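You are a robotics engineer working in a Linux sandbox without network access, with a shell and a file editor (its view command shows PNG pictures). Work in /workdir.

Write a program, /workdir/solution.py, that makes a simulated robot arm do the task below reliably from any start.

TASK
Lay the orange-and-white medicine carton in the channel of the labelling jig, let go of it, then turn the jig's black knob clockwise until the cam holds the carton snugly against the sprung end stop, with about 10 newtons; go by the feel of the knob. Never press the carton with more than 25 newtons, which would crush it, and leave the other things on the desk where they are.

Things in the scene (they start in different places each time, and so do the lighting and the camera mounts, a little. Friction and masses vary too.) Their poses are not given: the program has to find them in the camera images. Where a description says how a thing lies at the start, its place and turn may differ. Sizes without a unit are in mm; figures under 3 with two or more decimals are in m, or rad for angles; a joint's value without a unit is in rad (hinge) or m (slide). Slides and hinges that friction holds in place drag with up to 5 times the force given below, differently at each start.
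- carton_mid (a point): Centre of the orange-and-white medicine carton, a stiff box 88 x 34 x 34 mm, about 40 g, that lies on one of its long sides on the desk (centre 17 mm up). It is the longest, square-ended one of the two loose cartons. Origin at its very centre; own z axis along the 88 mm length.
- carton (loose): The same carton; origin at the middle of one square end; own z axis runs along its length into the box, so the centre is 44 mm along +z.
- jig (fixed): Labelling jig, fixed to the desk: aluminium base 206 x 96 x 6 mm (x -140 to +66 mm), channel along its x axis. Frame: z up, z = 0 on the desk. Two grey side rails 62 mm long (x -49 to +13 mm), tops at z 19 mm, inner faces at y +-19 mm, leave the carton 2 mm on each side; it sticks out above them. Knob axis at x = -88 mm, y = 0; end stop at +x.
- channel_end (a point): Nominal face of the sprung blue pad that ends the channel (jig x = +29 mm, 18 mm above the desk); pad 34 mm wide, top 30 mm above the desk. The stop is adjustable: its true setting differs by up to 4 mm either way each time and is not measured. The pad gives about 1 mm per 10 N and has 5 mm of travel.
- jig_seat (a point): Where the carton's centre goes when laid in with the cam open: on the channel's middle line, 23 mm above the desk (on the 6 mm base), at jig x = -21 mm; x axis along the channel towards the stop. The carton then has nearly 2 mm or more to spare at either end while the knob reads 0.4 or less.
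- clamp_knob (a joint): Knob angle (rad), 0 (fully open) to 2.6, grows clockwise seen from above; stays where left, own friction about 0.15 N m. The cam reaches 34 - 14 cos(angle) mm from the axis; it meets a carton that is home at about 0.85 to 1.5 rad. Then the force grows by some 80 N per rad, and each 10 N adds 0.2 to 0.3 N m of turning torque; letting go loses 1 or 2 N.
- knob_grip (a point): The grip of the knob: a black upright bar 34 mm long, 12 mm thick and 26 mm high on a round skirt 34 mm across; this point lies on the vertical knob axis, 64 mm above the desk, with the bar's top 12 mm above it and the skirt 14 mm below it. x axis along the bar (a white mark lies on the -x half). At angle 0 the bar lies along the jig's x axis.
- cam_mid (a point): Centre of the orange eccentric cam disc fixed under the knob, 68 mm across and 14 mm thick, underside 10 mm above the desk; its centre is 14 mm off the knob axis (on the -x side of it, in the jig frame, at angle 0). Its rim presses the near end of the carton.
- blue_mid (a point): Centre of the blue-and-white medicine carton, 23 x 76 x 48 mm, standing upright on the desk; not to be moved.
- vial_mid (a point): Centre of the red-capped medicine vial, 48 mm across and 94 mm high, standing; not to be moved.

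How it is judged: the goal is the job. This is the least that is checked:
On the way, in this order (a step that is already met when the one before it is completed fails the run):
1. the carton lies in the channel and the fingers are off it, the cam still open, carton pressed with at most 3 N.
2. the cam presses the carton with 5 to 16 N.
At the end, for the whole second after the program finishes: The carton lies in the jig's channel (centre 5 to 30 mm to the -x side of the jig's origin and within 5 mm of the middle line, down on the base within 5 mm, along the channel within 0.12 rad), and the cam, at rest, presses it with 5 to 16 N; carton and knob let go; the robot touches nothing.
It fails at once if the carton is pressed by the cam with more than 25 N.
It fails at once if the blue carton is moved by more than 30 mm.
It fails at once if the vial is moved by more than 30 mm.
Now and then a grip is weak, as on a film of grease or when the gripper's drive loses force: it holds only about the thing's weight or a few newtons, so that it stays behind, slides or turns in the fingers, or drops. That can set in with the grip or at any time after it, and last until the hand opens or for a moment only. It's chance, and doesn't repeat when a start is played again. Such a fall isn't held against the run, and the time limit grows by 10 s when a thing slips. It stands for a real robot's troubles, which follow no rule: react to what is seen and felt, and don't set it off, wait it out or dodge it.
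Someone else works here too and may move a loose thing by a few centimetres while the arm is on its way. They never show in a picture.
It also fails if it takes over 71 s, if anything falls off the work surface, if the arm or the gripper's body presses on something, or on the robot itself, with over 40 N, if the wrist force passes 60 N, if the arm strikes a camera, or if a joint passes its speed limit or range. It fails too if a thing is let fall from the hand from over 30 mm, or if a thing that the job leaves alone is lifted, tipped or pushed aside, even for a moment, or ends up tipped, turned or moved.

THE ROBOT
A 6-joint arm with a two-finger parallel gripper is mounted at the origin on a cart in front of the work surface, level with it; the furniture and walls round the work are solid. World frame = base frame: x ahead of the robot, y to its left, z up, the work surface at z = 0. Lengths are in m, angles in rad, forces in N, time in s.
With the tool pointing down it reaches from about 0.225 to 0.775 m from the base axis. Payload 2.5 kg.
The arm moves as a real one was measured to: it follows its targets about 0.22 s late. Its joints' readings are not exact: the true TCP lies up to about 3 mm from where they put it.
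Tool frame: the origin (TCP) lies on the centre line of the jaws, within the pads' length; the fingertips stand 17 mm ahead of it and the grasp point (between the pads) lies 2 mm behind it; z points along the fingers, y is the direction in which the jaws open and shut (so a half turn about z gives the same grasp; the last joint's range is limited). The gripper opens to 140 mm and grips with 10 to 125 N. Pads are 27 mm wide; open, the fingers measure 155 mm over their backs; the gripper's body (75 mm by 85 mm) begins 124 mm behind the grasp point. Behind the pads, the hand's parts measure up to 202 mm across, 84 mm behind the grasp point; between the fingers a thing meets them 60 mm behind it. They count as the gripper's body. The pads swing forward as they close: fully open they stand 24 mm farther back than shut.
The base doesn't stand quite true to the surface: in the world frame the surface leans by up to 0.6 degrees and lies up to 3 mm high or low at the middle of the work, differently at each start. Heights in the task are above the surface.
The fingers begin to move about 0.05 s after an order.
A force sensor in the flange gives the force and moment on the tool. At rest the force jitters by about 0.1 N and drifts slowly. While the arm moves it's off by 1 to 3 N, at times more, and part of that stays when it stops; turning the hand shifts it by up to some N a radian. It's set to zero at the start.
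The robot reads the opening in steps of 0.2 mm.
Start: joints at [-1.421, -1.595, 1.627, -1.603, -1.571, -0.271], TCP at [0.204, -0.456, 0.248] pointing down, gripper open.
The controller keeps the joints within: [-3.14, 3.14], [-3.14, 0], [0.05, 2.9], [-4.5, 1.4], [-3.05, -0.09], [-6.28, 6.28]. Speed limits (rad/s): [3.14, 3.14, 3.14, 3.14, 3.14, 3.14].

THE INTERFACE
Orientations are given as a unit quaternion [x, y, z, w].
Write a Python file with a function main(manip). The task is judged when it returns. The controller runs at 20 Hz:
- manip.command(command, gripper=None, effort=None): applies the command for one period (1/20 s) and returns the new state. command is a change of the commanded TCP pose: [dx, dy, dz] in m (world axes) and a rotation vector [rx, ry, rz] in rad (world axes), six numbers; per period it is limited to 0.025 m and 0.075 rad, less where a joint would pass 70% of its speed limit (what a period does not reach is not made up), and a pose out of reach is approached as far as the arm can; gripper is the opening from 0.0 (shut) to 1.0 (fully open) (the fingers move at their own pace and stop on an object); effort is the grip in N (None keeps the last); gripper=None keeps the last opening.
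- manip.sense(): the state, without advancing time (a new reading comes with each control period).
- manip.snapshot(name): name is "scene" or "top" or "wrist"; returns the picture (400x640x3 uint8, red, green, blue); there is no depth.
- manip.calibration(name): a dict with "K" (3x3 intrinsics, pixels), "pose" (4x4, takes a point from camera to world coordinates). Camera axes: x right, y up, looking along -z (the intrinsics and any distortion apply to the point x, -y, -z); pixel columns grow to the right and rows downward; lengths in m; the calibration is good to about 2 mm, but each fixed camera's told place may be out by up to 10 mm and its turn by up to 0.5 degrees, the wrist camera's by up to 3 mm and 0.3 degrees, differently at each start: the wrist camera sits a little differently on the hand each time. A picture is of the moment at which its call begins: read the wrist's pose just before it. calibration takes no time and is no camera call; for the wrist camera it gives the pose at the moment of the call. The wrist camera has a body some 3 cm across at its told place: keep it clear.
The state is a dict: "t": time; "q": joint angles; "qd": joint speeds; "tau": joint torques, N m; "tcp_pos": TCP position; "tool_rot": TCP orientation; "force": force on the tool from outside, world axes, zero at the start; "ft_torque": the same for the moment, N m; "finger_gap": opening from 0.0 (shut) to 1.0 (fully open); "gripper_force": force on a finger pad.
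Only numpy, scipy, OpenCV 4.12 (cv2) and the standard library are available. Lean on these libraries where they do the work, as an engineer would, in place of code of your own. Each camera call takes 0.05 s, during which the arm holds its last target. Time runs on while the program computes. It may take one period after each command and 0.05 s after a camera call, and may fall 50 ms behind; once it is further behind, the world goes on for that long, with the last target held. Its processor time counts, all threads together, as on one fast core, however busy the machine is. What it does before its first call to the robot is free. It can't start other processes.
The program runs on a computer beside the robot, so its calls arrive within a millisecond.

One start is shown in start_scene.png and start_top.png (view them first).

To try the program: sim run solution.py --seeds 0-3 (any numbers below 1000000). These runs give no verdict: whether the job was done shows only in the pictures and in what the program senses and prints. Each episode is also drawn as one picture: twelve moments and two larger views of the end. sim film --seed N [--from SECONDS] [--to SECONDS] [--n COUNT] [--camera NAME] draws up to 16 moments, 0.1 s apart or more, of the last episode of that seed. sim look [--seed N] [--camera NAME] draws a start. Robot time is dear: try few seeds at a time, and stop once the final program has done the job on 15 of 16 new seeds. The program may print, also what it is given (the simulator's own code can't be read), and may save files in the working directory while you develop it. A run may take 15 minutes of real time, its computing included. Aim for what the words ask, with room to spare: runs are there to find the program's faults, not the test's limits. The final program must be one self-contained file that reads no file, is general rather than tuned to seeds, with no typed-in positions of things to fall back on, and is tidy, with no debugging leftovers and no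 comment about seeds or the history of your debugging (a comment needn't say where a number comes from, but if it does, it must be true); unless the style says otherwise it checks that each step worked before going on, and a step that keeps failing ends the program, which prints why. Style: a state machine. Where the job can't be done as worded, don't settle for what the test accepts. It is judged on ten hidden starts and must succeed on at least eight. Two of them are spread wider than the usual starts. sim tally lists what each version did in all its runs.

View /workdir/start_scene.png

View /workdir/start_top.png

```bash
cd /workdir; ls -la; sim --help; sim run --help; sim look --help; sim film --help; nproc; python3 -V
```

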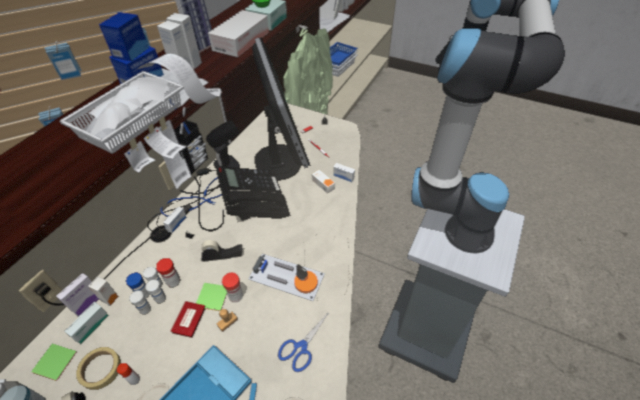

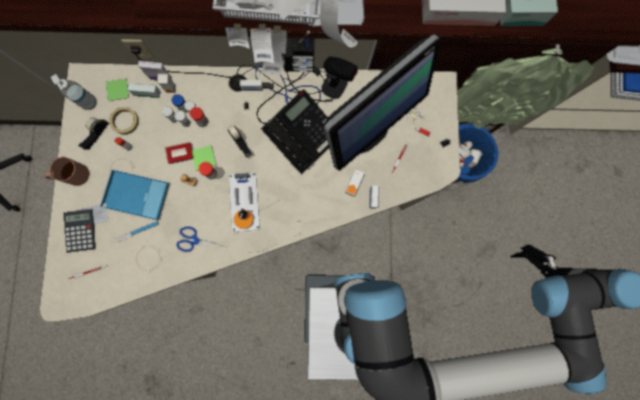

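```text
total 696
drwxr-xr-x  3 agent agent   4096 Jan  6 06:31 .
drwxr-xr-x 23 root  root    4096 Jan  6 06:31 ..
drwxr-xr-x  2 agent agent   4096 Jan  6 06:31 pics
-rw-r--r--  1 agent agent 369451 Jan  1  1970 start_scene.png
-rw-r--r--  1 agent agent 326739 Jan  1  1970 start_top.png
usage: sim [-h] {run,look,film,tally} ...

positional arguments:
  {run,look,film,tally}

options:
  -h, --help            show this help message and exit
usage: sim run [-h] [--seeds SEEDS] [--film] program

positional arguments:
  program

options:
  -h, --help     show this help message and exit
  --seeds SEEDS
  --film
usage: sim look [-h] [--seed SEED] [--camera CAMERA]

options:
  -h, --help       show this help message and exit
  --seed SEED
  --camera CAMERA
usage: sim film [-h] [--seed SEED] [--from START] [--to STOP] [--n N]
                [--camera CAMERA]

options:
  -h, --help       show this help message and exit
  --seed SEED
  --from START
  --to STOP
  --n N
  --camera CAMERA
4
Python 3.13.15
```

```bash
cd /workdir; for s in 0 1 2 3 4 5; do sim look --seed $s --camera top; done; sim look --seed 0 --camera wrist; sim look --seed 0; ls pics; python3 -c "import cv2,scipy;print(cv2.__version__)"
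```

```text
picture: /workdir/pics/look_1.png
picture: /workdir/pics/look_2.png
picture: /workdir/pics/look_3.png
picture: /workdir/pics/look_4.png
picture: /workdir/pics/look_5.png
picture: /workdir/pics/look_6.png
picture: /workdir/pics/look_7.png
picture: /workdir/pics/look_8.png
look_1.png
look_2.png
look_3.png
look_4.png
look_5.png
look_6.png
look_7.png
look_8.png
4.12.0
```

```bash
cd /workdir; python3 -c "
import cv2,numpy as np
I=[cv2.imread(f'pics/look_{i}.png') for i in range(1,9)]
print([i.shape for i in I])
cv2.imwrite('m.png',np.vstack([np.hstack(I[i:i+2]) for i in range(0,8,2)]))"
```

View /workdir/m.png

```text
[(400, 640, 3), (400, 640, 3), (400, 640, 3), (400, 640, 3), (400, 640, 3), (400, 640, 3), (400, 640, 3), (400, 640, 3)]
```

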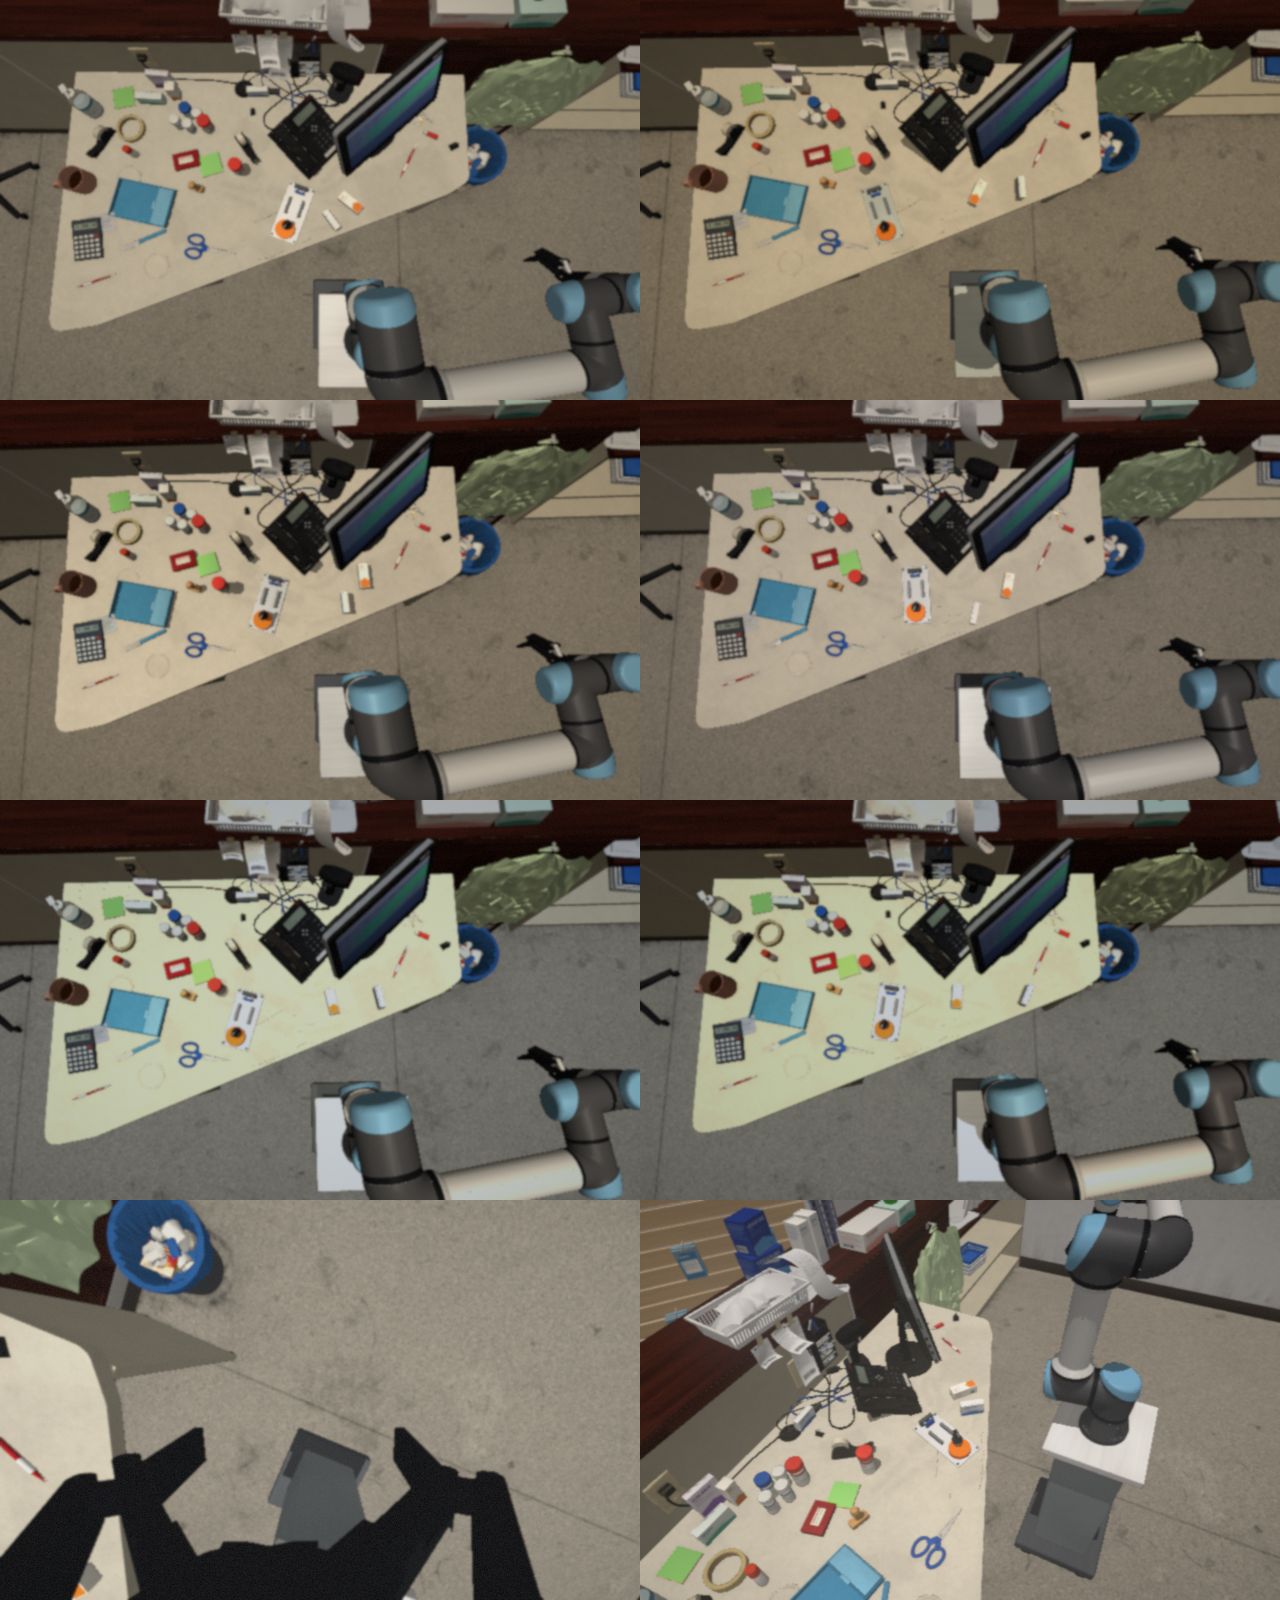

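```bash
cd /workdir; mkdir -p d; cat > p0.py <<'E'
import numpy as np, pickle, os, time
np.set_printoptions(precision=4,suppress=True)
def main(m):
    s=m.sense(); out={'s':s}
    for n in ('top','scene','wrist'):
        c=m.calibration(n); out[n]=(m.snapshot(n),c); print(n,c)
    print(s)
    pickle.dump(out,open('d/p0_%d.pk'%(time.time()*1000),'wb'))
E
sim run p0.py --seeds 0; ls d
```

```text
seed 0: ran (1.45 s)
  peaks (forces smoothed over 0.04 s; joint_speed as a share of its limit): {'wrist_N': 0.02, 'joint_speed': 0.0}
  printed:
    top {'K': array([[390.2229,   0.    , 314.678 ],
           [  0.    , 390.2229, 200.6271],
           [  0.    ,   0.    ,   1.    ]]), 'pose': array([[-0.0002,  0.9883, -0.1528,  0.2656],
           [-1.    , -0.0008, -0.0036,  0.1692],
           [-0.0037,  0.1528,  0.9882,  1.3717],
           [ 0.    ,  0.    ,  0.    ,  1.    ]])}
    scene {'K': array([[397.7768,   0.    , 317.7485],
           [  0.    , 397.7768, 200.4784],
           [  0.    ,   0.    ,   1.    ]]), 'pose': array([[-0.9038,  0.3073, -0.2978,  0.0524],
           [-0.4276, -0.6782,  0.5977,  0.8969],
           [-0.0183,  0.6675,  0.7443,  1.004 ],
           [ 0.    ,  0.    ,  0.    ,  1.    ]])}
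    wrist {'K': array([[281.5701,   0.    , 322.302 ],
           [  0.    , 281.5701, 205.5334],
           [  0.    ,   0.    ,   1.    ]]), 'pose': array([[-0.9123,  0.4002,  0.087 ,  0.215 ],
           [-0.4096, -0.8917, -0.1926, -0.5277],
           [ 0.0005, -0.2113,  0.9774,  0.4552],
           [ 0.    ,  0.    ,  0.    ,  1.    ]])}
    {'t': 0.0, 'q': array([-1.4213, -1.5945,  1.6272, -1.6035, -1.5708, -0.2713]), 'qd': array([ 0.0004, -0.0001, -0.0002, -0.0007, -0.0007, -0.0001]), 'tau': array([ -0.0951, -22.3095, -23.7201,  -2.6556,  -0.0037,   0.0032]), 'tcp_pos': array([ 0.2042, -0.4564,  0.2482]), 'tool_rot': array([ 0.8392, -0.5438, -0.    ,  0.    ]), 'force': array([0., 0., 0.]), 'ft_torque': array([-0.    , -0.0006,  0.0003]), 'gripper_force': 0.0, 'finger_gap': 0.9997499999999999}
1 run
p0_1799217126911.pk
```

```bash
cd /workdir; python3 -c "
import cv2,numpy as np,pickle,glob
o=pickle.load(open(glob.glob('d/p0*')[0],'rb'))
a=o['top'][0][20:260,240:480,::-1];b=o['scene'][0][20:260,150:390,::-1]
cv2.imwrite('m.png',np.hstack([cv2.resize(x,None,fx=4,fy=4,interpolation=cv2.INTER_CUBIC) for x in (a,b)]))"
```

View /workdir/m.png

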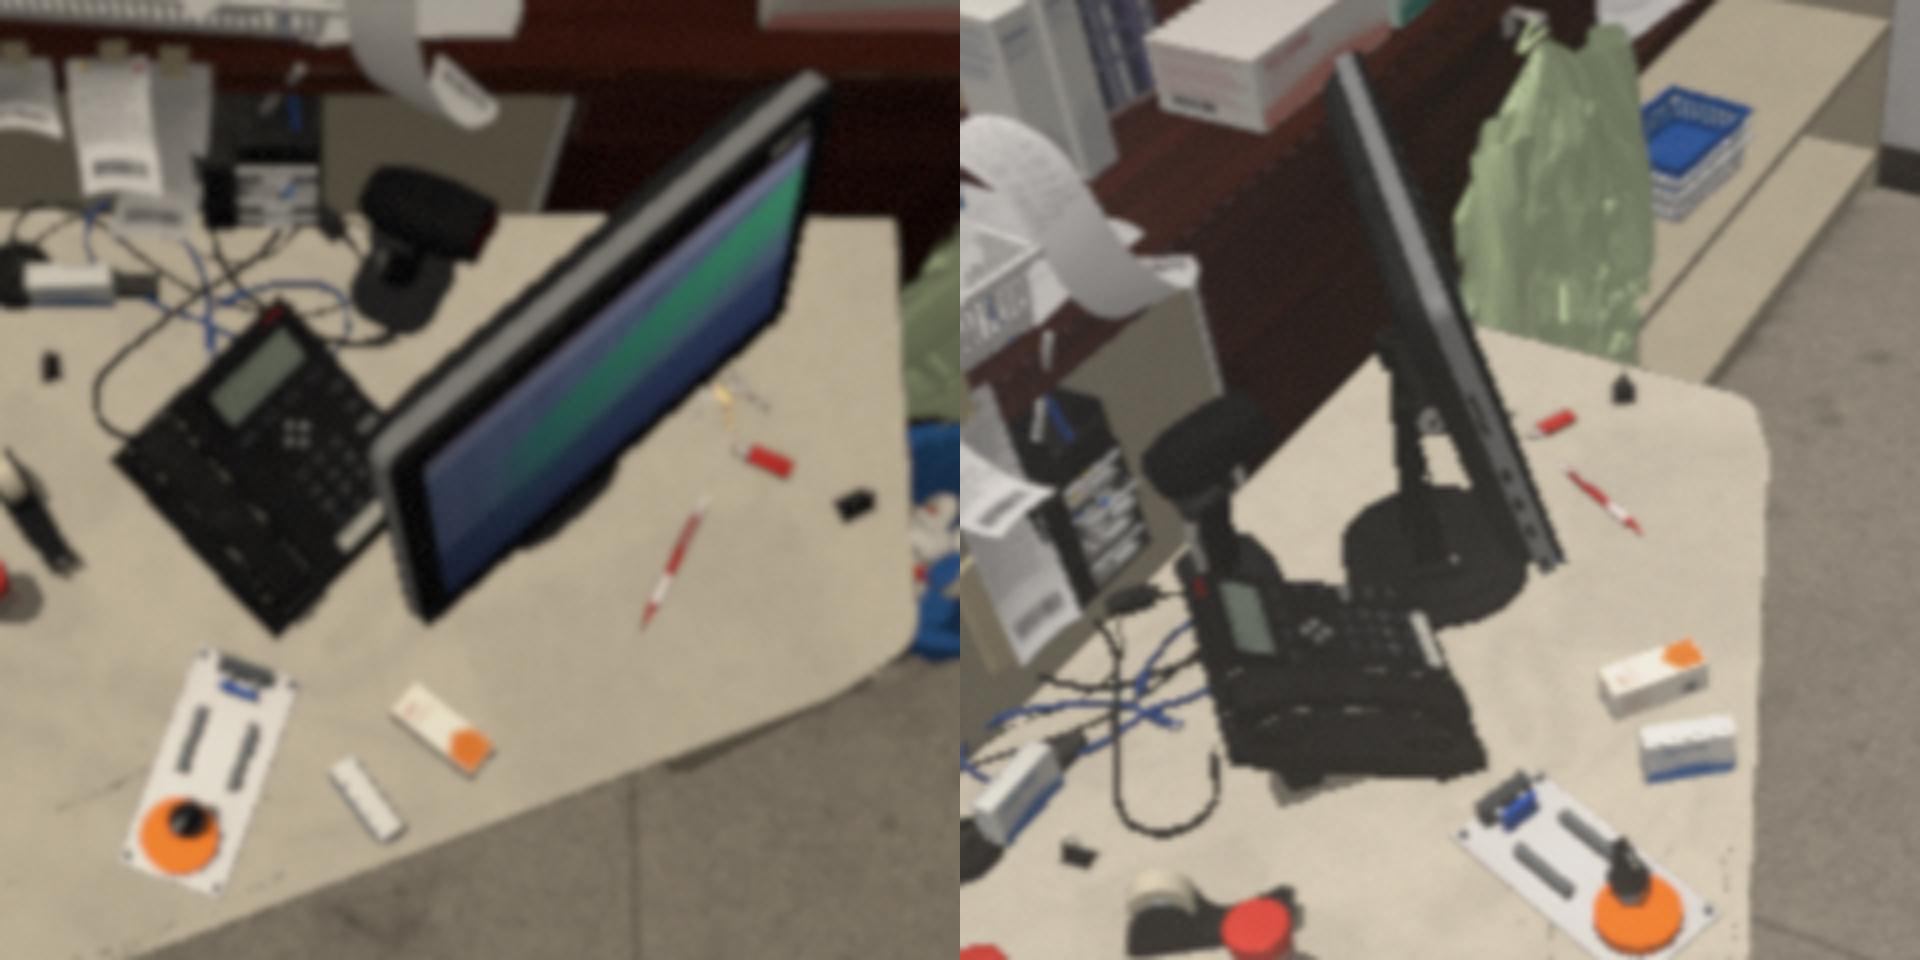

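```bash
cd /workdir; cat > t.py <<'E'
import cv2,numpy as np,pickle,glob
np.set_printoptions(precision=3,suppress=True)
o=pickle.load(open(glob.glob('d/p0*')[0],'rb'))
def ray(c,u,v):
    K,P=c['K'],c['pose'];d=P[:3,:3]@[(u-K[0,2])/K[0,0],-(v-K[1,2])/K[1,1],-1];return P[:3,3],d/np.linalg.norm(d)
def tri(a,b):
    r=[ray(o['top'][1],240+a[0]/4-.5,20+a[1]/4-.5),ray(o['scene'][1],150+(b[0]-960)/4-.5,20+b[1]/4-.5)]
    A=sum(np.eye(3)-np.outer(d,d) for p,d in r);B=sum((np.eye(3)-np.outer(d,d))@p for p,d in r);x=np.linalg.solve(A,B)
    return x,[round(np.linalg.norm(np.cross(x-p,d)),3) for p,d in r]
print('mon near bottom',tri((428,620),(1555,565)))
print('mon near top',tri((385,460),(1440,310)))
print('mon far top',tri((815,78),(1348,58)))
print('phone corner',tri((277,635),(1487,770)))
print('cam',tri((180,835),(1638,912)))
print('carton orange',tri((470,748),(1683,654)))
print('blue',tri((367,798),(1688,732)))
print('pad',tri((240,690),(1518,805)))
print('pen',tri((643,628),(1641,532)))
E
python3 t.py
```

```text
mon near bottom (array([0.538, 0.069, 0.133]), [np.float64(0.005), np.float64(0.005)])
mon near top (array([0.587, 0.115, 0.389]), [np.float64(0.006), np.float64(0.006)])
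mon far top (array([ 0.852, -0.18 ,  0.388]), [np.float64(0.011), np.float64(0.011)])
phone corner (array([0.549, 0.192, 0.005]), [np.float64(0.009), np.float64(0.009)])
cam (array([0.37 , 0.277, 0.017]), [np.float64(0.008), np.float64(0.008)])
carton orange (array([0.445, 0.025, 0.029]), [np.float64(0.007), np.float64(0.007)])
blue (array([0.401, 0.115, 0.041]), [np.float64(0.007), np.float64(0.007)])
pad (array([0.499, 0.225, 0.021]), [np.float64(0.007), np.float64(0.007)])
pen (array([ 0.559, -0.135, -0.002]), [np.float64(0.006), np.float64(0.006)])
```

```bash
cd /workdir; mkdir -p L; time (for s in $(seq 0 47); do f=$(sim look --seed $s --camera top | awk '{print $2}'); mv $f L/top_$s.png; done); cat > t2.py <<'E'
import cv2,numpy as np,pickle,glob
o=pickle.load(open(glob.glob('d/p0*')[0],'rb'))
ref=o['top'][0][:,:,::-1].copy(); c=o['top'][1]
sift=cv2.SIFT_create()
mask=np.zeros((400,640),np.uint8);mask[70:330,50:300]=255;mask[100:200,380:470]=255
k0,d0=sift.detectAndCompute(cv2.cvtColor(ref,6),mask)
T=[];Hs={}
for s in range(48):
    im=cv2.imread(f'L/top_{s}.png');k,d=sift.detectAndCompute(cv2.cvtColor(im,6),None)
    m=[a for a,b in cv2.BFMatcher().knnMatch(d0,d,2) if a.distance<.75*b.distance]
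    H,_=cv2.estimateAffine2D(np.float32([k[a.trainIdx].pt for a in m]),np.float32([k0[a.queryIdx].pt for a in m]),ransacReprojThreshold=1.5)
    w=cv2.warpAffine(im,H,(640,400));cv2.imwrite(f'L/reg_{s}.png',w)
    t=cv2.resize(w[140:260,200:420],None,fx=1.45,fy=1.45);cv2.putText(t,str(s),(2,170),0,.5,(0,0,255));T.append(t)
cv2.imwrite('m.png',np.vstack([np.hstack(T[i:i+6]) for i in range(0,48,6)]))
E
python3 t2.py
```

View /workdir/m.png

```text

real	1m27.959s
user	0m1.523s
sys	0m0.425s
```

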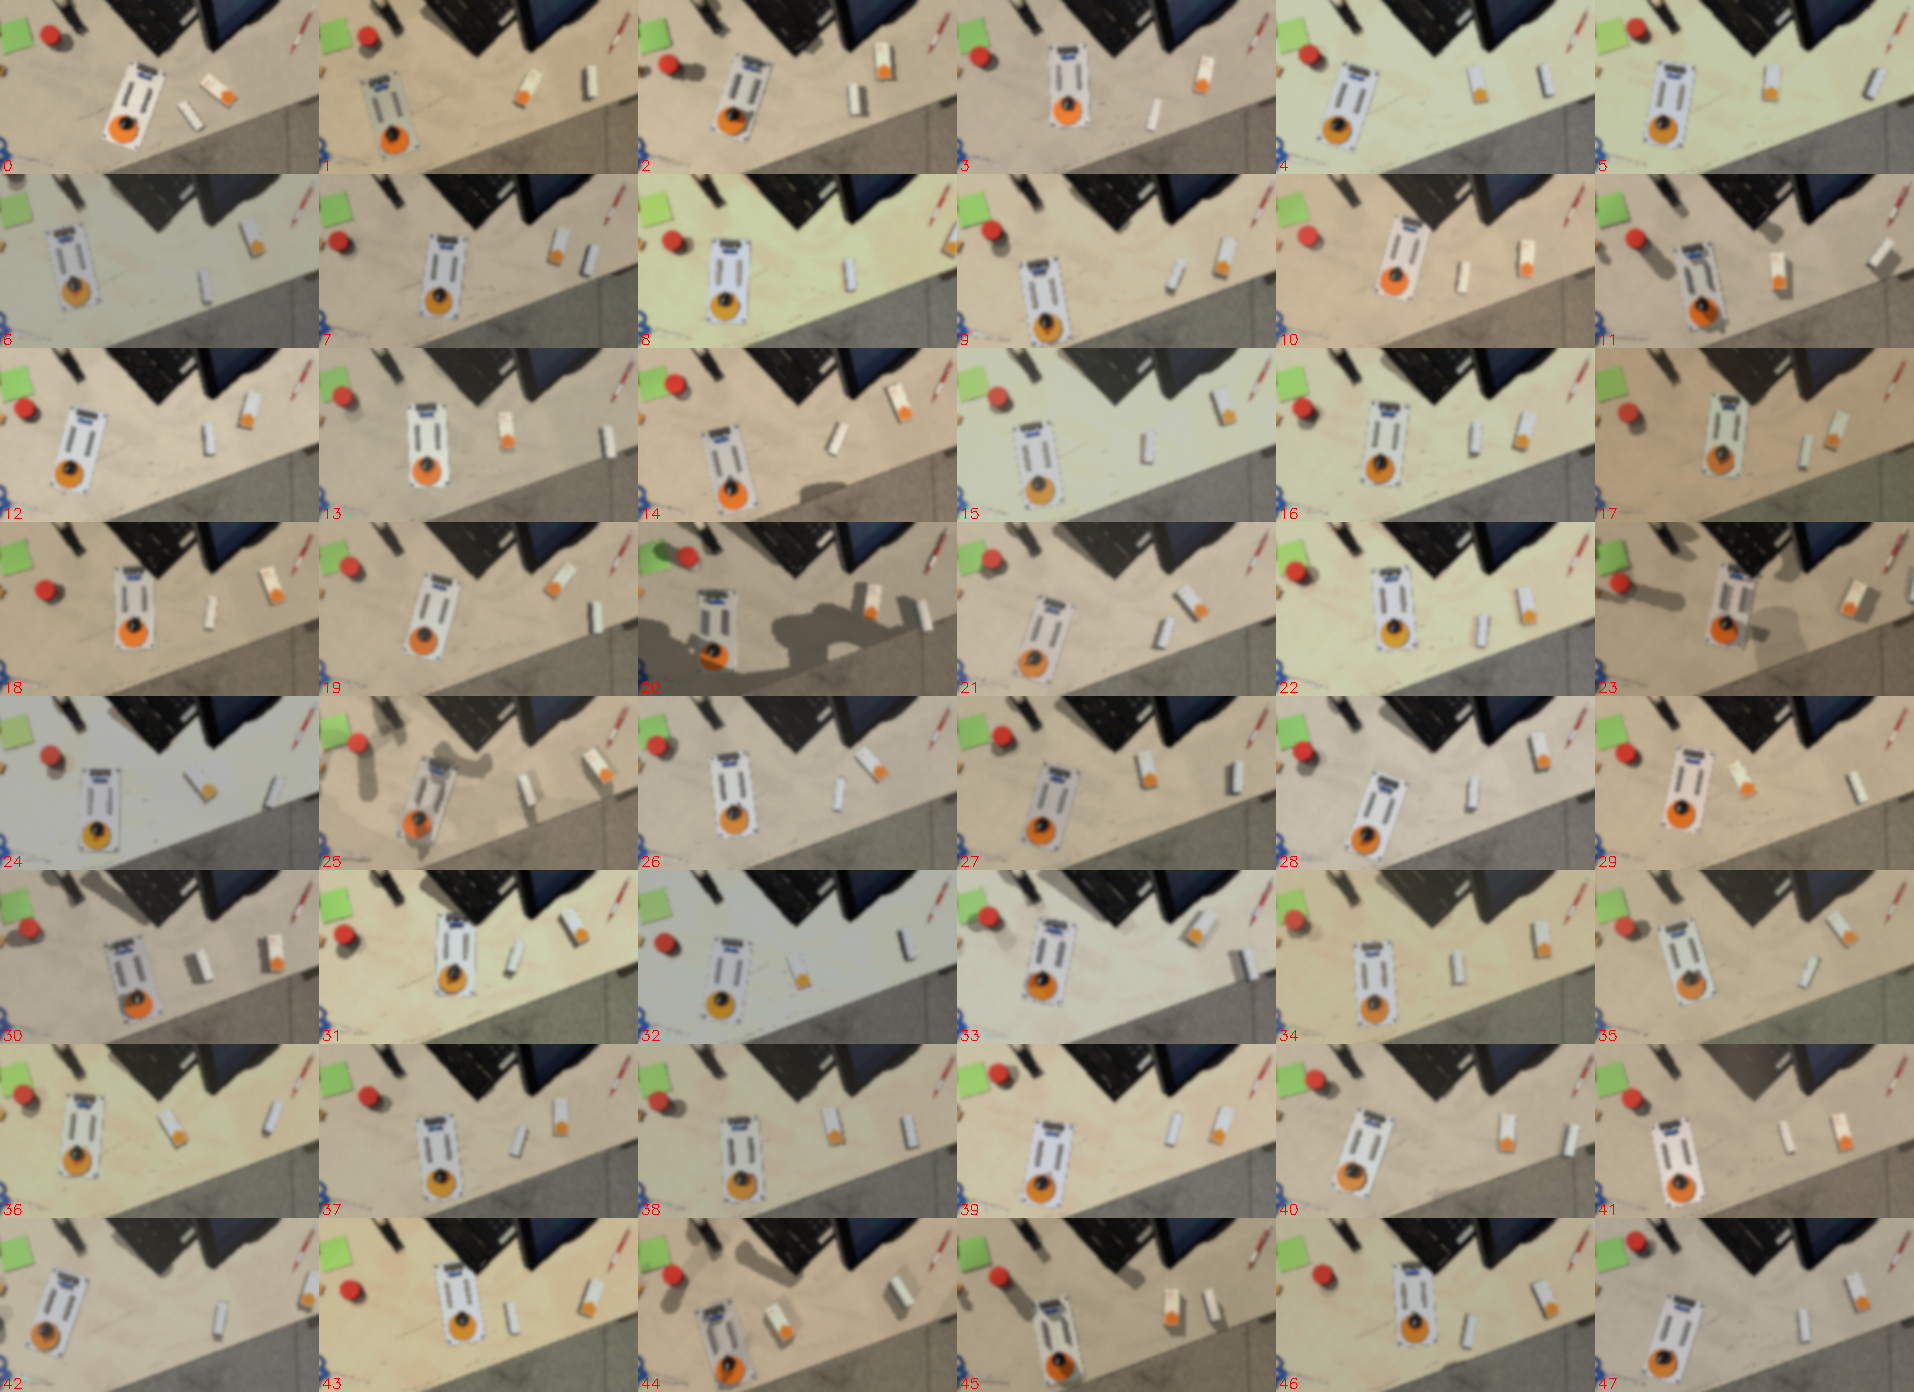

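```bash
cd /workdir; cat > t3.py <<'E'
import cv2,numpy as np,pickle,glob
np.set_printoptions(precision=3,suppress=True,linewidth=200)
c=pickle.load(open(glob.glob('d/p0*')[0],'rb'))['top'][1]
def back(u,v,z):
    K,P=c['K'],c['pose'];d=P[:3,:3]@[(u-K[0,2])/K[0,0],-(v-K[1,2])/K[1,1],-1];return P[:3,3]+d*(z-P[2,3])/d[2]
for s in range(48):
    im=cv2.imread(f'L/reg_{s}.png')[:,:,::-1].astype(np.float32)
    desk=np.median(im[150:230,200:400].reshape(-1,3),0)
    n=im/desk*np.array([.9,.83,.7],np.float32)
    h=cv2.cvtColor(n,cv2.COLOR_RGB2HSV)
    m=((h[...,0]>12)&(h[...,0]<42)&(h[...,1]>.52)&(h[...,2]>.4)).astype(np.uint8)
    k,l,st,ce=cv2.connectedComponentsWithStats(m)
    print(s,desk,[ (int(st[i,4]),tuple(back(*ce[i],.03)[:2].round(2).tolist()),np.median(h[l==i],0).round(2).tolist()) for i in range(1,k) if st[i,4]>12 and ce[i][1]<270 and ce[i][1]>70])
E
python3 t3.py | cut -c1-330
cat > p1.py <<'E'
import numpy as np, pickle, os, time
from scipy.spatial.transform import Rotation as R
np.set_printoptions(precision=4,suppress=True)
def rot(yaw,tilt):
    return R.from_euler('z',yaw)*R.from_matrix([[-1,0,0],[0,1,0],[0,0,-1]])*R.from_euler('y',-tilt)
def main(m):
    s=m.sense(); P=[s['tcp_pos'].copy(),R.from_quat(s['tool_rot'])]; out=[]; log=[]
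    def go(p,r,T,g=None):
        p0,r0=P; rv=(r*r0.inv()).as_rotvec(); n=int(T*20)
        for i in range(1,n+1):
            a=i/n;a=a*a*(3-2*a)
            pp=p0+a*(np.array(p)-p0); rr=R.from_rotvec(a*rv)*r0
            log.append(m.command(np.r_[pp-P[0],(rr*P[1].inv()).as_rotvec()],g,15));P[:]=pp,rr
        for i in range(12): s=m.command(np.zeros(6));log.append(s)
        print(s['t'],s['tcp_pos']-p,(R.from_quat(s['tool_rot'])*r.inv()).as_rotvec(),s['q'],s['force'],s['finger_gap'])
        o={'s':s}
        for n in('wrist','top','scene'):
            c=m.calibration(n);o[n]=(m.snapshot(n),c)
        out.append(o)
    go([.40,.03,.13],rot(0,.35),3.5,.4)
    go([.42,-.05,.13],rot(0,0),1.2,.4)
    go([.44,.25,.13],rot(0,.35),1.6,.4)
    go([.48,.25,.11],rot(0,0),1.2,.4)
    pickle.dump((out,log),open('d/p1_%d.pk'%(time.time()*1000),'wb'))
E
sim run p1.py --seeds 0
```

```text
0 [181. 168. 144.] [(61, (0.52, 0.59), [31.559999465942383, 0.5600000023841858, 0.6299999952316284]), (64, (0.45, 0.03), [24.8700008392334, 0.7200000286102295, 1.0700000524520874]), (219, (0.37, 0.28), [24.940000534057617, 0.7900000214576721, 1.159999966621399])]
1 [184. 167. 135.] [(62, (0.52, 0.59), [31.3799991607666, 0.5699999928474426, 0.7599999904632568]), (62, (0.45, 0.09), [25.280000686645508, 0.7200000286102295, 1.0499999523162842]), (222, (0.34, 0.39), [24.260000228881836, 0.8299999833106995, 1.0])]
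2 [189. 174. 147.] [(50, (0.52, 0.59), [31.600000381469727, 0.5600000023841858, 0.5899999737739563]), (65, (0.51, -0.02), [25.450000762939453, 0.699999988079071, 1.0299999713897705]), (212, (0.39, 0.35), [26.450000762939453, 0.8100000023841858, 1.0099999904632568])]
3 [182. 169. 149.] [(17, (0.57, 0.53), [22.649999618530273, 0.6399999856948853, 0.8600000143051147]), (57, (0.52, 0.59), [31.719999313354492, 0.5600000023841858, 0.7400000095367432]), (63, (0.48, -0.01), [25.06999969482422, 0.699999988079071, 1.0700000524520874]), (218, (0.41, 0.31), [23.90999984741211, 0.7699999809265137, 1.139
4 [198. 201. 171.] [(13, (0.58, 0.51), [21.90999984741211, 0.6100000143051147, 0.8399999737739563]), (62, (0.52, 0.59), [29.75, 0.5799999833106995, 0.7200000286102295]), (56, (0.46, 0.08), [31.639999389648438, 0.699999988079071, 0.8999999761581421]), (200, (0.37, 0.43), [29.549999237060547, 0.7799999713897705, 0.8700000047683716
5 [193. 195. 161.] [(63, (0.52, 0.59), [28.6299991607666, 0.5799999833106995, 0.75]), (52, (0.46, 0.15), [31.3799991607666, 0.6899999976158142, 0.8999999761581421]), (202, (0.37, 0.41), [28.989999771118164, 0.7699999809265137, 0.8799999952316284])]
6 [170. 169. 151.] [(15, (0.53, 0.61), [30.260000228881836, 0.5400000214576721, 0.7799999713897705]), (21, (0.51, 0.58), [29.719999313354492, 0.5400000214576721, 0.7900000214576721]), (51, (0.51, -0.04), [30.59000015258789, 0.6499999761581421, 0.8899999856948853]), (196, (0.4, 0.39), [31.8700008392334, 0.699999988079071, 0.88999
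7 [172. 161. 139.] [(52, (0.52, 0.59), [31.170000076293945, 0.5799999833106995, 0.7400000095367432]), (57, (0.49, 0.0), [30.1299991607666, 0.699999988079071, 0.9200000166893005]), (192, (0.37, 0.29), [33.08000183105469, 0.7699999809265137, 0.9200000166893005])]
8 [199. 199. 159.] [(65, (0.52, 0.59), [29.15999984741211, 0.5799999833106995, 0.7099999785423279]), (52, (0.51, -0.18), [31.0, 0.6800000071525574, 0.8999999761581421]), (196, (0.36, 0.36), [34.720001220703125, 0.75, 0.8899999856948853])]
9 [198. 185. 158.] [(61, (0.52, 0.59), [31.540000915527344, 0.5699999928474426, 0.6899999976158142]), (55, (0.46, -0.06), [31.280000686645508, 0.6800000071525574, 0.8999999761581421]), (209, (0.31, 0.35), [34.290000915527344, 0.7300000190734863, 0.8700000047683716])]
10 [197. 178. 150.] [(56, (0.46, -0.03), [25.469999313354492, 0.6700000166893005, 1.0299999713897705]), (198, (0.42, 0.29), [22.56999969482422, 0.7300000190734863, 1.0399999618530273])]
11 [177. 164. 141.] [(58, (0.52, 0.59), [31.299999237060547, 0.5600000023841858, 0.6100000143051147]), (64, (0.42, 0.13), [25.030000686645508, 0.699999988079071, 1.059999942779541]), (231, (0.35, 0.31), [23.020000457763672, 0.8399999737739563, 0.8600000143051147])]
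12 [199. 188. 164.] [(24, (0.53, 0.61), [31.010000228881836, 0.5699999928474426, 0.7300000190734863]), (29, (0.52, 0.58), [31.239999771118164, 0.5600000023841858, 0.7799999713897705]), (58, (0.51, -0.02), [29.010000228881836, 0.699999988079071, 0.9399999976158142]), (200, (0.38, 0.41), [29.969999313354492, 0.7900000214576721, 0.
13 [178. 169. 146.] [(27, (0.59, 0.53), [20.889999389648438, 0.6100000143051147, 0.8700000047683716]), (61, (0.46, 0.12), [24.209999084472656, 0.6800000071525574, 1.0700000524520874]), (205, (0.38, 0.32), [23.479999542236328, 0.7300000190734863, 1.090000033378601])]
14 [193. 177. 150.] [(21, (0.6, 0.51), [20.6200008392334, 0.6299999952316284, 0.8799999952316284]), (58, (0.53, -0.07), [25.459999084472656, 0.699999988079071, 1.0499999523162842]), (65, (0.52, 0.59), [31.0, 0.5600000023841858, 0.8100000023841858]), (228, (0.33, 0.34), [24.469999313354492, 0.8100000023841858, 1.0399999618530273]
15 [196. 199. 175.] [(49, (0.52, -0.08), [31.209999084472656, 0.6499999761581421, 0.8999999761581421]), (21, (0.52, 0.58), [30.65999984741211, 0.5400000214576721, 0.8500000238418579]), (191, (0.34, 0.37), [29.93000030517578, 0.6800000071525574, 0.8899999856948853])]
16 [198. 194. 165.] [(62, (0.52, 0.59), [29.59000015258789, 0.5799999833106995, 0.75]), (57, (0.46, -0.02), [30.75, 0.6700000166893005, 0.8999999761581421]), (205, (0.39, 0.32), [28.059999465942383, 0.800000011920929, 0.8700000047683716])]
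17 [170. 150. 120.] [(51, (0.46, 0.0), [29.229999542236328, 0.6600000262260437, 0.9300000071525574]), (182, (0.41, 0.27), [27.139999389648438, 0.6899999976158142, 0.9100000262260437])]
18 [178. 163. 136.] [(58, (0.52, 0.59), [31.5, 0.5600000023841858, 0.7200000286102295]), (58, (0.51, -0.09), [24.90999984741211, 0.7200000286102295, 1.0700000524520874]), (220, (0.41, 0.26), [24.3700008392334, 0.7900000214576721, 1.1200000047683716])]
19 [182. 168. 143.] [(19, (0.59, 0.52), [19.309999465942383, 0.5899999737739563, 0.8799999952316284]), (59, (0.53, 0.01), [26.8700008392334, 0.6899999976158142, 0.9900000095367432]), (13, (0.52, 0.58), [31.170000076293945, 0.5299999713897705, 0.8600000143051147]), (188, (0.39, 0.32), [23.770000457763672, 0.7200000286102295, 0.98
20 [161. 150. 128.] [(62, (0.52, 0.59), [31.270000457763672, 0.5600000023841858, 0.9100000262260437]), (61, (0.47, 0.02), [24.780000686645508, 0.7099999785423279, 1.0800000429153442]), (228, (0.36, 0.39), [24.459999084472656, 0.8100000023841858, 0.800000011920929])]
21 [192. 180. 157.] [(16, (0.6, 0.52), [21.450000762939453, 0.5799999833106995, 0.8299999833106995]), (51, (0.47, -0.01), [27.969999313354492, 0.6600000262260437, 0.9399999976158142]), (191, (0.34, 0.39), [27.15999984741211, 0.6800000071525574, 0.9100000262260437])]
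22 [203. 198. 167.] [(35, (0.58, 0.54), [22.34000015258789, 0.6100000143051147, 0.8199999928474426]), (65, (0.52, 0.59), [29.34000015258789, 0.5799999833106995, 0.7300000190734863]), (53, (0.46, -0.03), [31.280000686645508, 0.6899999976158142, 0.8999999761581421]), (201, (0.41, 0.29), [35.47999954223633, 0.75, 0.8799999952316284
23 [161. 144. 117.] [(13, (0.85, 0.68), [25.549999237060547, 0.550000011920929, 0.47999998927116394]), (57, (0.52, 0.59), [31.440000534057617, 0.5699999928474426, 0.6499999761581421]), (60, (0.48, -0.04), [24.719999313354492, 0.699999988079071, 1.090000033378601]), (210, (0.42, 0.27), [22.579999923706055, 0.8399999737739563, 1.0
24 [175. 175. 165.] [(68, (0.52, 0.59), [32.380001068115234, 0.5899999737739563, 0.699999988079071]), (51, (0.46, 0.07), [34.34000015258789, 0.6399999856948853, 0.8799999952316284]), (216, (0.35, 0.34), [36.09000015258789, 0.7799999713897705, 0.8799999952316284])]
25 [182. 167. 142.] [(53, (0.5, -0.11), [25.399999618530273, 0.6800000071525574, 1.0700000524520874]), (209, (0.37, 0.34), [21.09000015258789, 0.699999988079071, 0.8999999761581421])]
26 [181. 172. 153.] [(32, (0.58, 0.54), [23.1200008392334, 0.6299999952316284, 0.8600000143051147]), (53, (0.52, 0.59), [31.31999969482422, 0.550000011920929, 0.7699999809265137]), (54, (0.5, -0.01), [26.770000457763672, 0.6899999976158142, 0.9900000095367432]), (199, (0.38, 0.34), [29.790000915527344, 0.7200000286102295, 0.9900
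27 [180. 168. 144.] [(63, (0.52, 0.59), [31.510000228881836, 0.5699999928474426, 0.7300000190734863]), (61, (0.48, 0.11), [28.399999618530273, 0.6800000071525574, 0.9599999785423279]), (216, (0.36, 0.37), [25.469999313354492, 0.8100000023841858, 0.9100000262260437])]
28 [193. 185. 167.] [(17, (0.57, 0.52), [24.489999771118164, 0.6299999952316284, 0.8399999737739563]), (57, (0.53, -0.07), [27.290000915527344, 0.7099999785423279, 0.9700000286102295]), (60, (0.52, 0.59), [31.190000534057617, 0.5699999928474426, 0.7099999785423279]), (216, (0.34, 0.36), [26.25, 0.7900000214576721, 0.910000026226
29 [187. 171. 142.] [(58, (0.52, 0.59), [31.0, 0.5600000023841858, 0.7699999809265137]), (59, (0.46, 0.21), [25.610000610351562, 0.7099999785423279, 1.0299999713897705]), (207, (0.4, 0.37), [24.760000228881836, 0.8299999833106995, 1.0199999809265137])]
30 [172. 162. 145.] [(18, (0.53, 0.6), [31.479999542236328, 0.5400000214576721, 0.7699999809265137]), (23, (0.52, 0.58), [31.389999389648438, 0.5400000214576721, 0.8399999737739563]), (66, (0.46, -0.09), [24.809999465942383, 0.699999988079071, 1.0499999523162842]), (218, (0.36, 0.24), [22.760000228881836, 0.7599999904632568, 0.9
31 [203. 196. 163.] [(51, (0.53, -0.06), [30.049999237060547, 0.699999988079071, 0.8999999761581421]), (60, (0.52, 0.59), [29.610000610351562, 0.5699999928474426, 0.6899999976158142]), (191, (0.42, 0.26), [31.489999771118164, 0.7099999785423279, 0.8600000143051147])]
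32 [174. 177. 165.] [(59, (0.52, 0.59), [32.38999938964844, 0.5799999833106995, 0.7599999904632568]), (59, (0.42, 0.18), [33.11000061035156, 0.699999988079071, 0.8899999856948853]), (217, (0.36, 0.38), [33.88999938964844, 0.7900000214576721, 0.8799999952316284])]
33 [195. 190. 173.] [(19, (0.59, 0.52), [21.280000686645508, 0.6100000143051147, 0.8299999833106995]), (61, (0.53, 0.0), [31.190000534057617, 0.699999988079071, 0.8999999761581421]), (64, (0.52, 0.59), [31.389999389648438, 0.5699999928474426, 0.7599999904632568]), (219, (0.4, 0.37), [25.860000610351562, 0.8299999833106995, 0.860
34 [192. 181. 149.] [(26, (0.58, 0.54), [18.809999465942383, 0.5899999737739563, 0.8500000238418579]), (49, (0.49, -0.07), [29.440000534057617, 0.6299999952316284, 0.8999999761581421]), (179, (0.35, 0.34), [27.90999984741211, 0.6700000166893005, 0.8899999856948853])]
35 [182. 169. 141.] [(49, (0.52, -0.04), [27.739999771118164, 0.6299999952316284, 0.949999988079071]), (173, (0.4, 0.34), [27.030000686645508, 0.6600000262260437, 0.949999988079071])]
36 [191. 183. 151.] [(30, (0.58, 0.53), [22.3700008392334, 0.6000000238418579, 0.8399999737739563]), (17, (0.53, 0.61), [30.799999237060547, 0.5400000214576721, 0.75]), (25, (0.52, 0.58), [29.479999542236328, 0.550000011920929, 0.7699999809265137]), (49, (0.46, 0.14), [30.729999542236328, 0.6600000262260437, 0.8999999761581421])
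37 [181. 171. 146.] [(50, (0.52, 0.59), [31.06999969482422, 0.5699999928474426, 0.6700000166893005]), (52, (0.48, -0.01), [30.56999969482422, 0.699999988079071, 0.9100000262260437]), (197, (0.35, 0.28), [36.0, 0.7400000095367432, 0.8999999761581421])]
38 [178. 170. 147.] [(18, (0.57, 0.53), [21.360000610351562, 0.6000000238418579, 0.8399999737739563]), (15, (0.53, 0.61), [30.540000915527344, 0.550000011920929, 0.7699999809265137]), (18, (0.51, 0.58), [30.329999923706055, 0.5400000214576721, 0.6800000071525574]), (56, (0.46, 0.1), [30.479999542236328, 0.6499999761581421, 0.899
39 [201. 189. 162.] [(61, (0.52, 0.59), [30.950000762939453, 0.5699999928474426, 0.7400000095367432]), (50, (0.47, -0.05), [31.389999389648438, 0.6899999976158142, 0.8999999761581421]), (200, (0.33, 0.37), [29.309999465942383, 0.7799999713897705, 0.8899999856948853])]
40 [185. 174. 151.] [(16, (0.6, 0.5), [20.889999389648438, 0.6200000047683716, 0.8799999952316284]), (13, (0.53, 0.61), [31.239999771118164, 0.5400000214576721, 0.7799999713897705]), (61, (0.44, 0.02), [27.200000762939453, 0.6700000166893005, 0.9900000095367432]), (194, (0.36, 0.39), [29.329999923706055, 0.6800000071525574, 0.98
41 [180. 166. 142.] [(18, (0.53, 0.6), [30.969999313354492, 0.5400000214576721, 0.7599999904632568]), (16, (0.52, 0.58), [31.1200008392334, 0.550000011920929, 0.7799999713897705]), (60, (0.45, -0.03), [24.170000076293945, 0.6800000071525574, 1.059999942779541]), (205, (0.33, 0.36), [24.229999542236328, 0.75, 1.0399999618530273])
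42 [186. 177. 156.] [(50, (0.49, -0.16), [30.049999237060547, 0.6499999761581421, 0.8999999761581421]), (180, (0.4, 0.46), [27.81999969482422, 0.6600000262260437, 0.8500000238418579])]
43 [200. 185. 149.] [(64, (0.52, 0.59), [30.40999984741211, 0.5699999928474426, 0.7900000214576721]), (51, (0.47, -0.07), [31.450000762939453, 0.6899999976158142, 0.8999999761581421]), (184, (0.42, 0.23), [34.04999923706055, 0.7699999809265137, 0.8899999856948853])]
44 [179. 162. 136.] [(65, (0.52, 0.59), [31.489999771118164, 0.5699999928474426, 0.7900000214576721]), (59, (0.41, 0.22), [26.969999313354492, 0.699999988079071, 1.0099999904632568]), (234, (0.32, 0.35), [25.09000015258789, 0.8299999833106995, 0.9100000262260437])]
45 [166. 153. 128.] [(60, (0.52, 0.59), [31.65999984741211, 0.5699999928474426, 0.6200000047683716]), (65, (0.44, 0.06), [25.0, 0.6899999976158142, 1.059999942779541]), (215, (0.32, 0.32), [23.110000610351562, 0.8399999737739563, 0.8500000238418579])]
46 [182. 173. 145.] [(64, (0.52, 0.59), [30.56999969482422, 0.5799999833106995, 0.7400000095367432]), (52, (0.47, -0.09), [31.030000686645508, 0.699999988079071, 0.8999999761581421]), (205, (0.41, 0.24), [29.399999618530273, 0.7900000214576721, 0.8899999856948853])]
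47 [171. 162. 145.] [(55, (0.52, 0.59), [31.34000015258789, 0.5799999833106995, 0.7300000190734863]), (60, (0.48, -0.07), [27.309999465942383, 0.7099999785423279, 0.9900000095367432]), (213, (0.33, 0.41), [28.209999084472656, 0.7699999809265137, 0.9700000286102295])]
seed 0: ran (11.8 s)
  peaks (forces smoothed over 0.04 s; joint_speed as a share of its limit): {'wrist_N': 0.74, 'joint_speed': 0.44}
  printed:
    4.1 [-0. -0.  0.] [-0.      0.      0.0002] [-0.3776 -2.0835  2.4173 -2.2316 -1.444   2.7847] [  5.2782 -14.88     2.5323] 0.3996785714285714
    6.05 [-0.      0.0001 -0.    ] [ 0.     -0.0002 -0.    ] [-0.4408 -1.7371  2.0624 -1.8963 -1.5707  2.7008] [  5.8132 -14.2154  -0.2197] 0.3996785714285714
    8.4 [-0.     -0.0001 -0.    ] [-0.      0.0001  0.    ] [ 0.3201 -1.6949  2.1731 -2.3824 -1.6789  3.4435] [  5.4466 -15.0939   2.837 ] 0.3996785714285714
    10.35 [-0. -0.  0.] [-0.     -0.0002 -0.    ] [ 0.23   -1.4273  1.8111 -1.9548 -1.5709  3.3716] [  5.5693 -14.7141   0.1645] 0.3996785714285714
seed 0 drawn, picture: /workdir/pics/film_2_0.png
1 run
```

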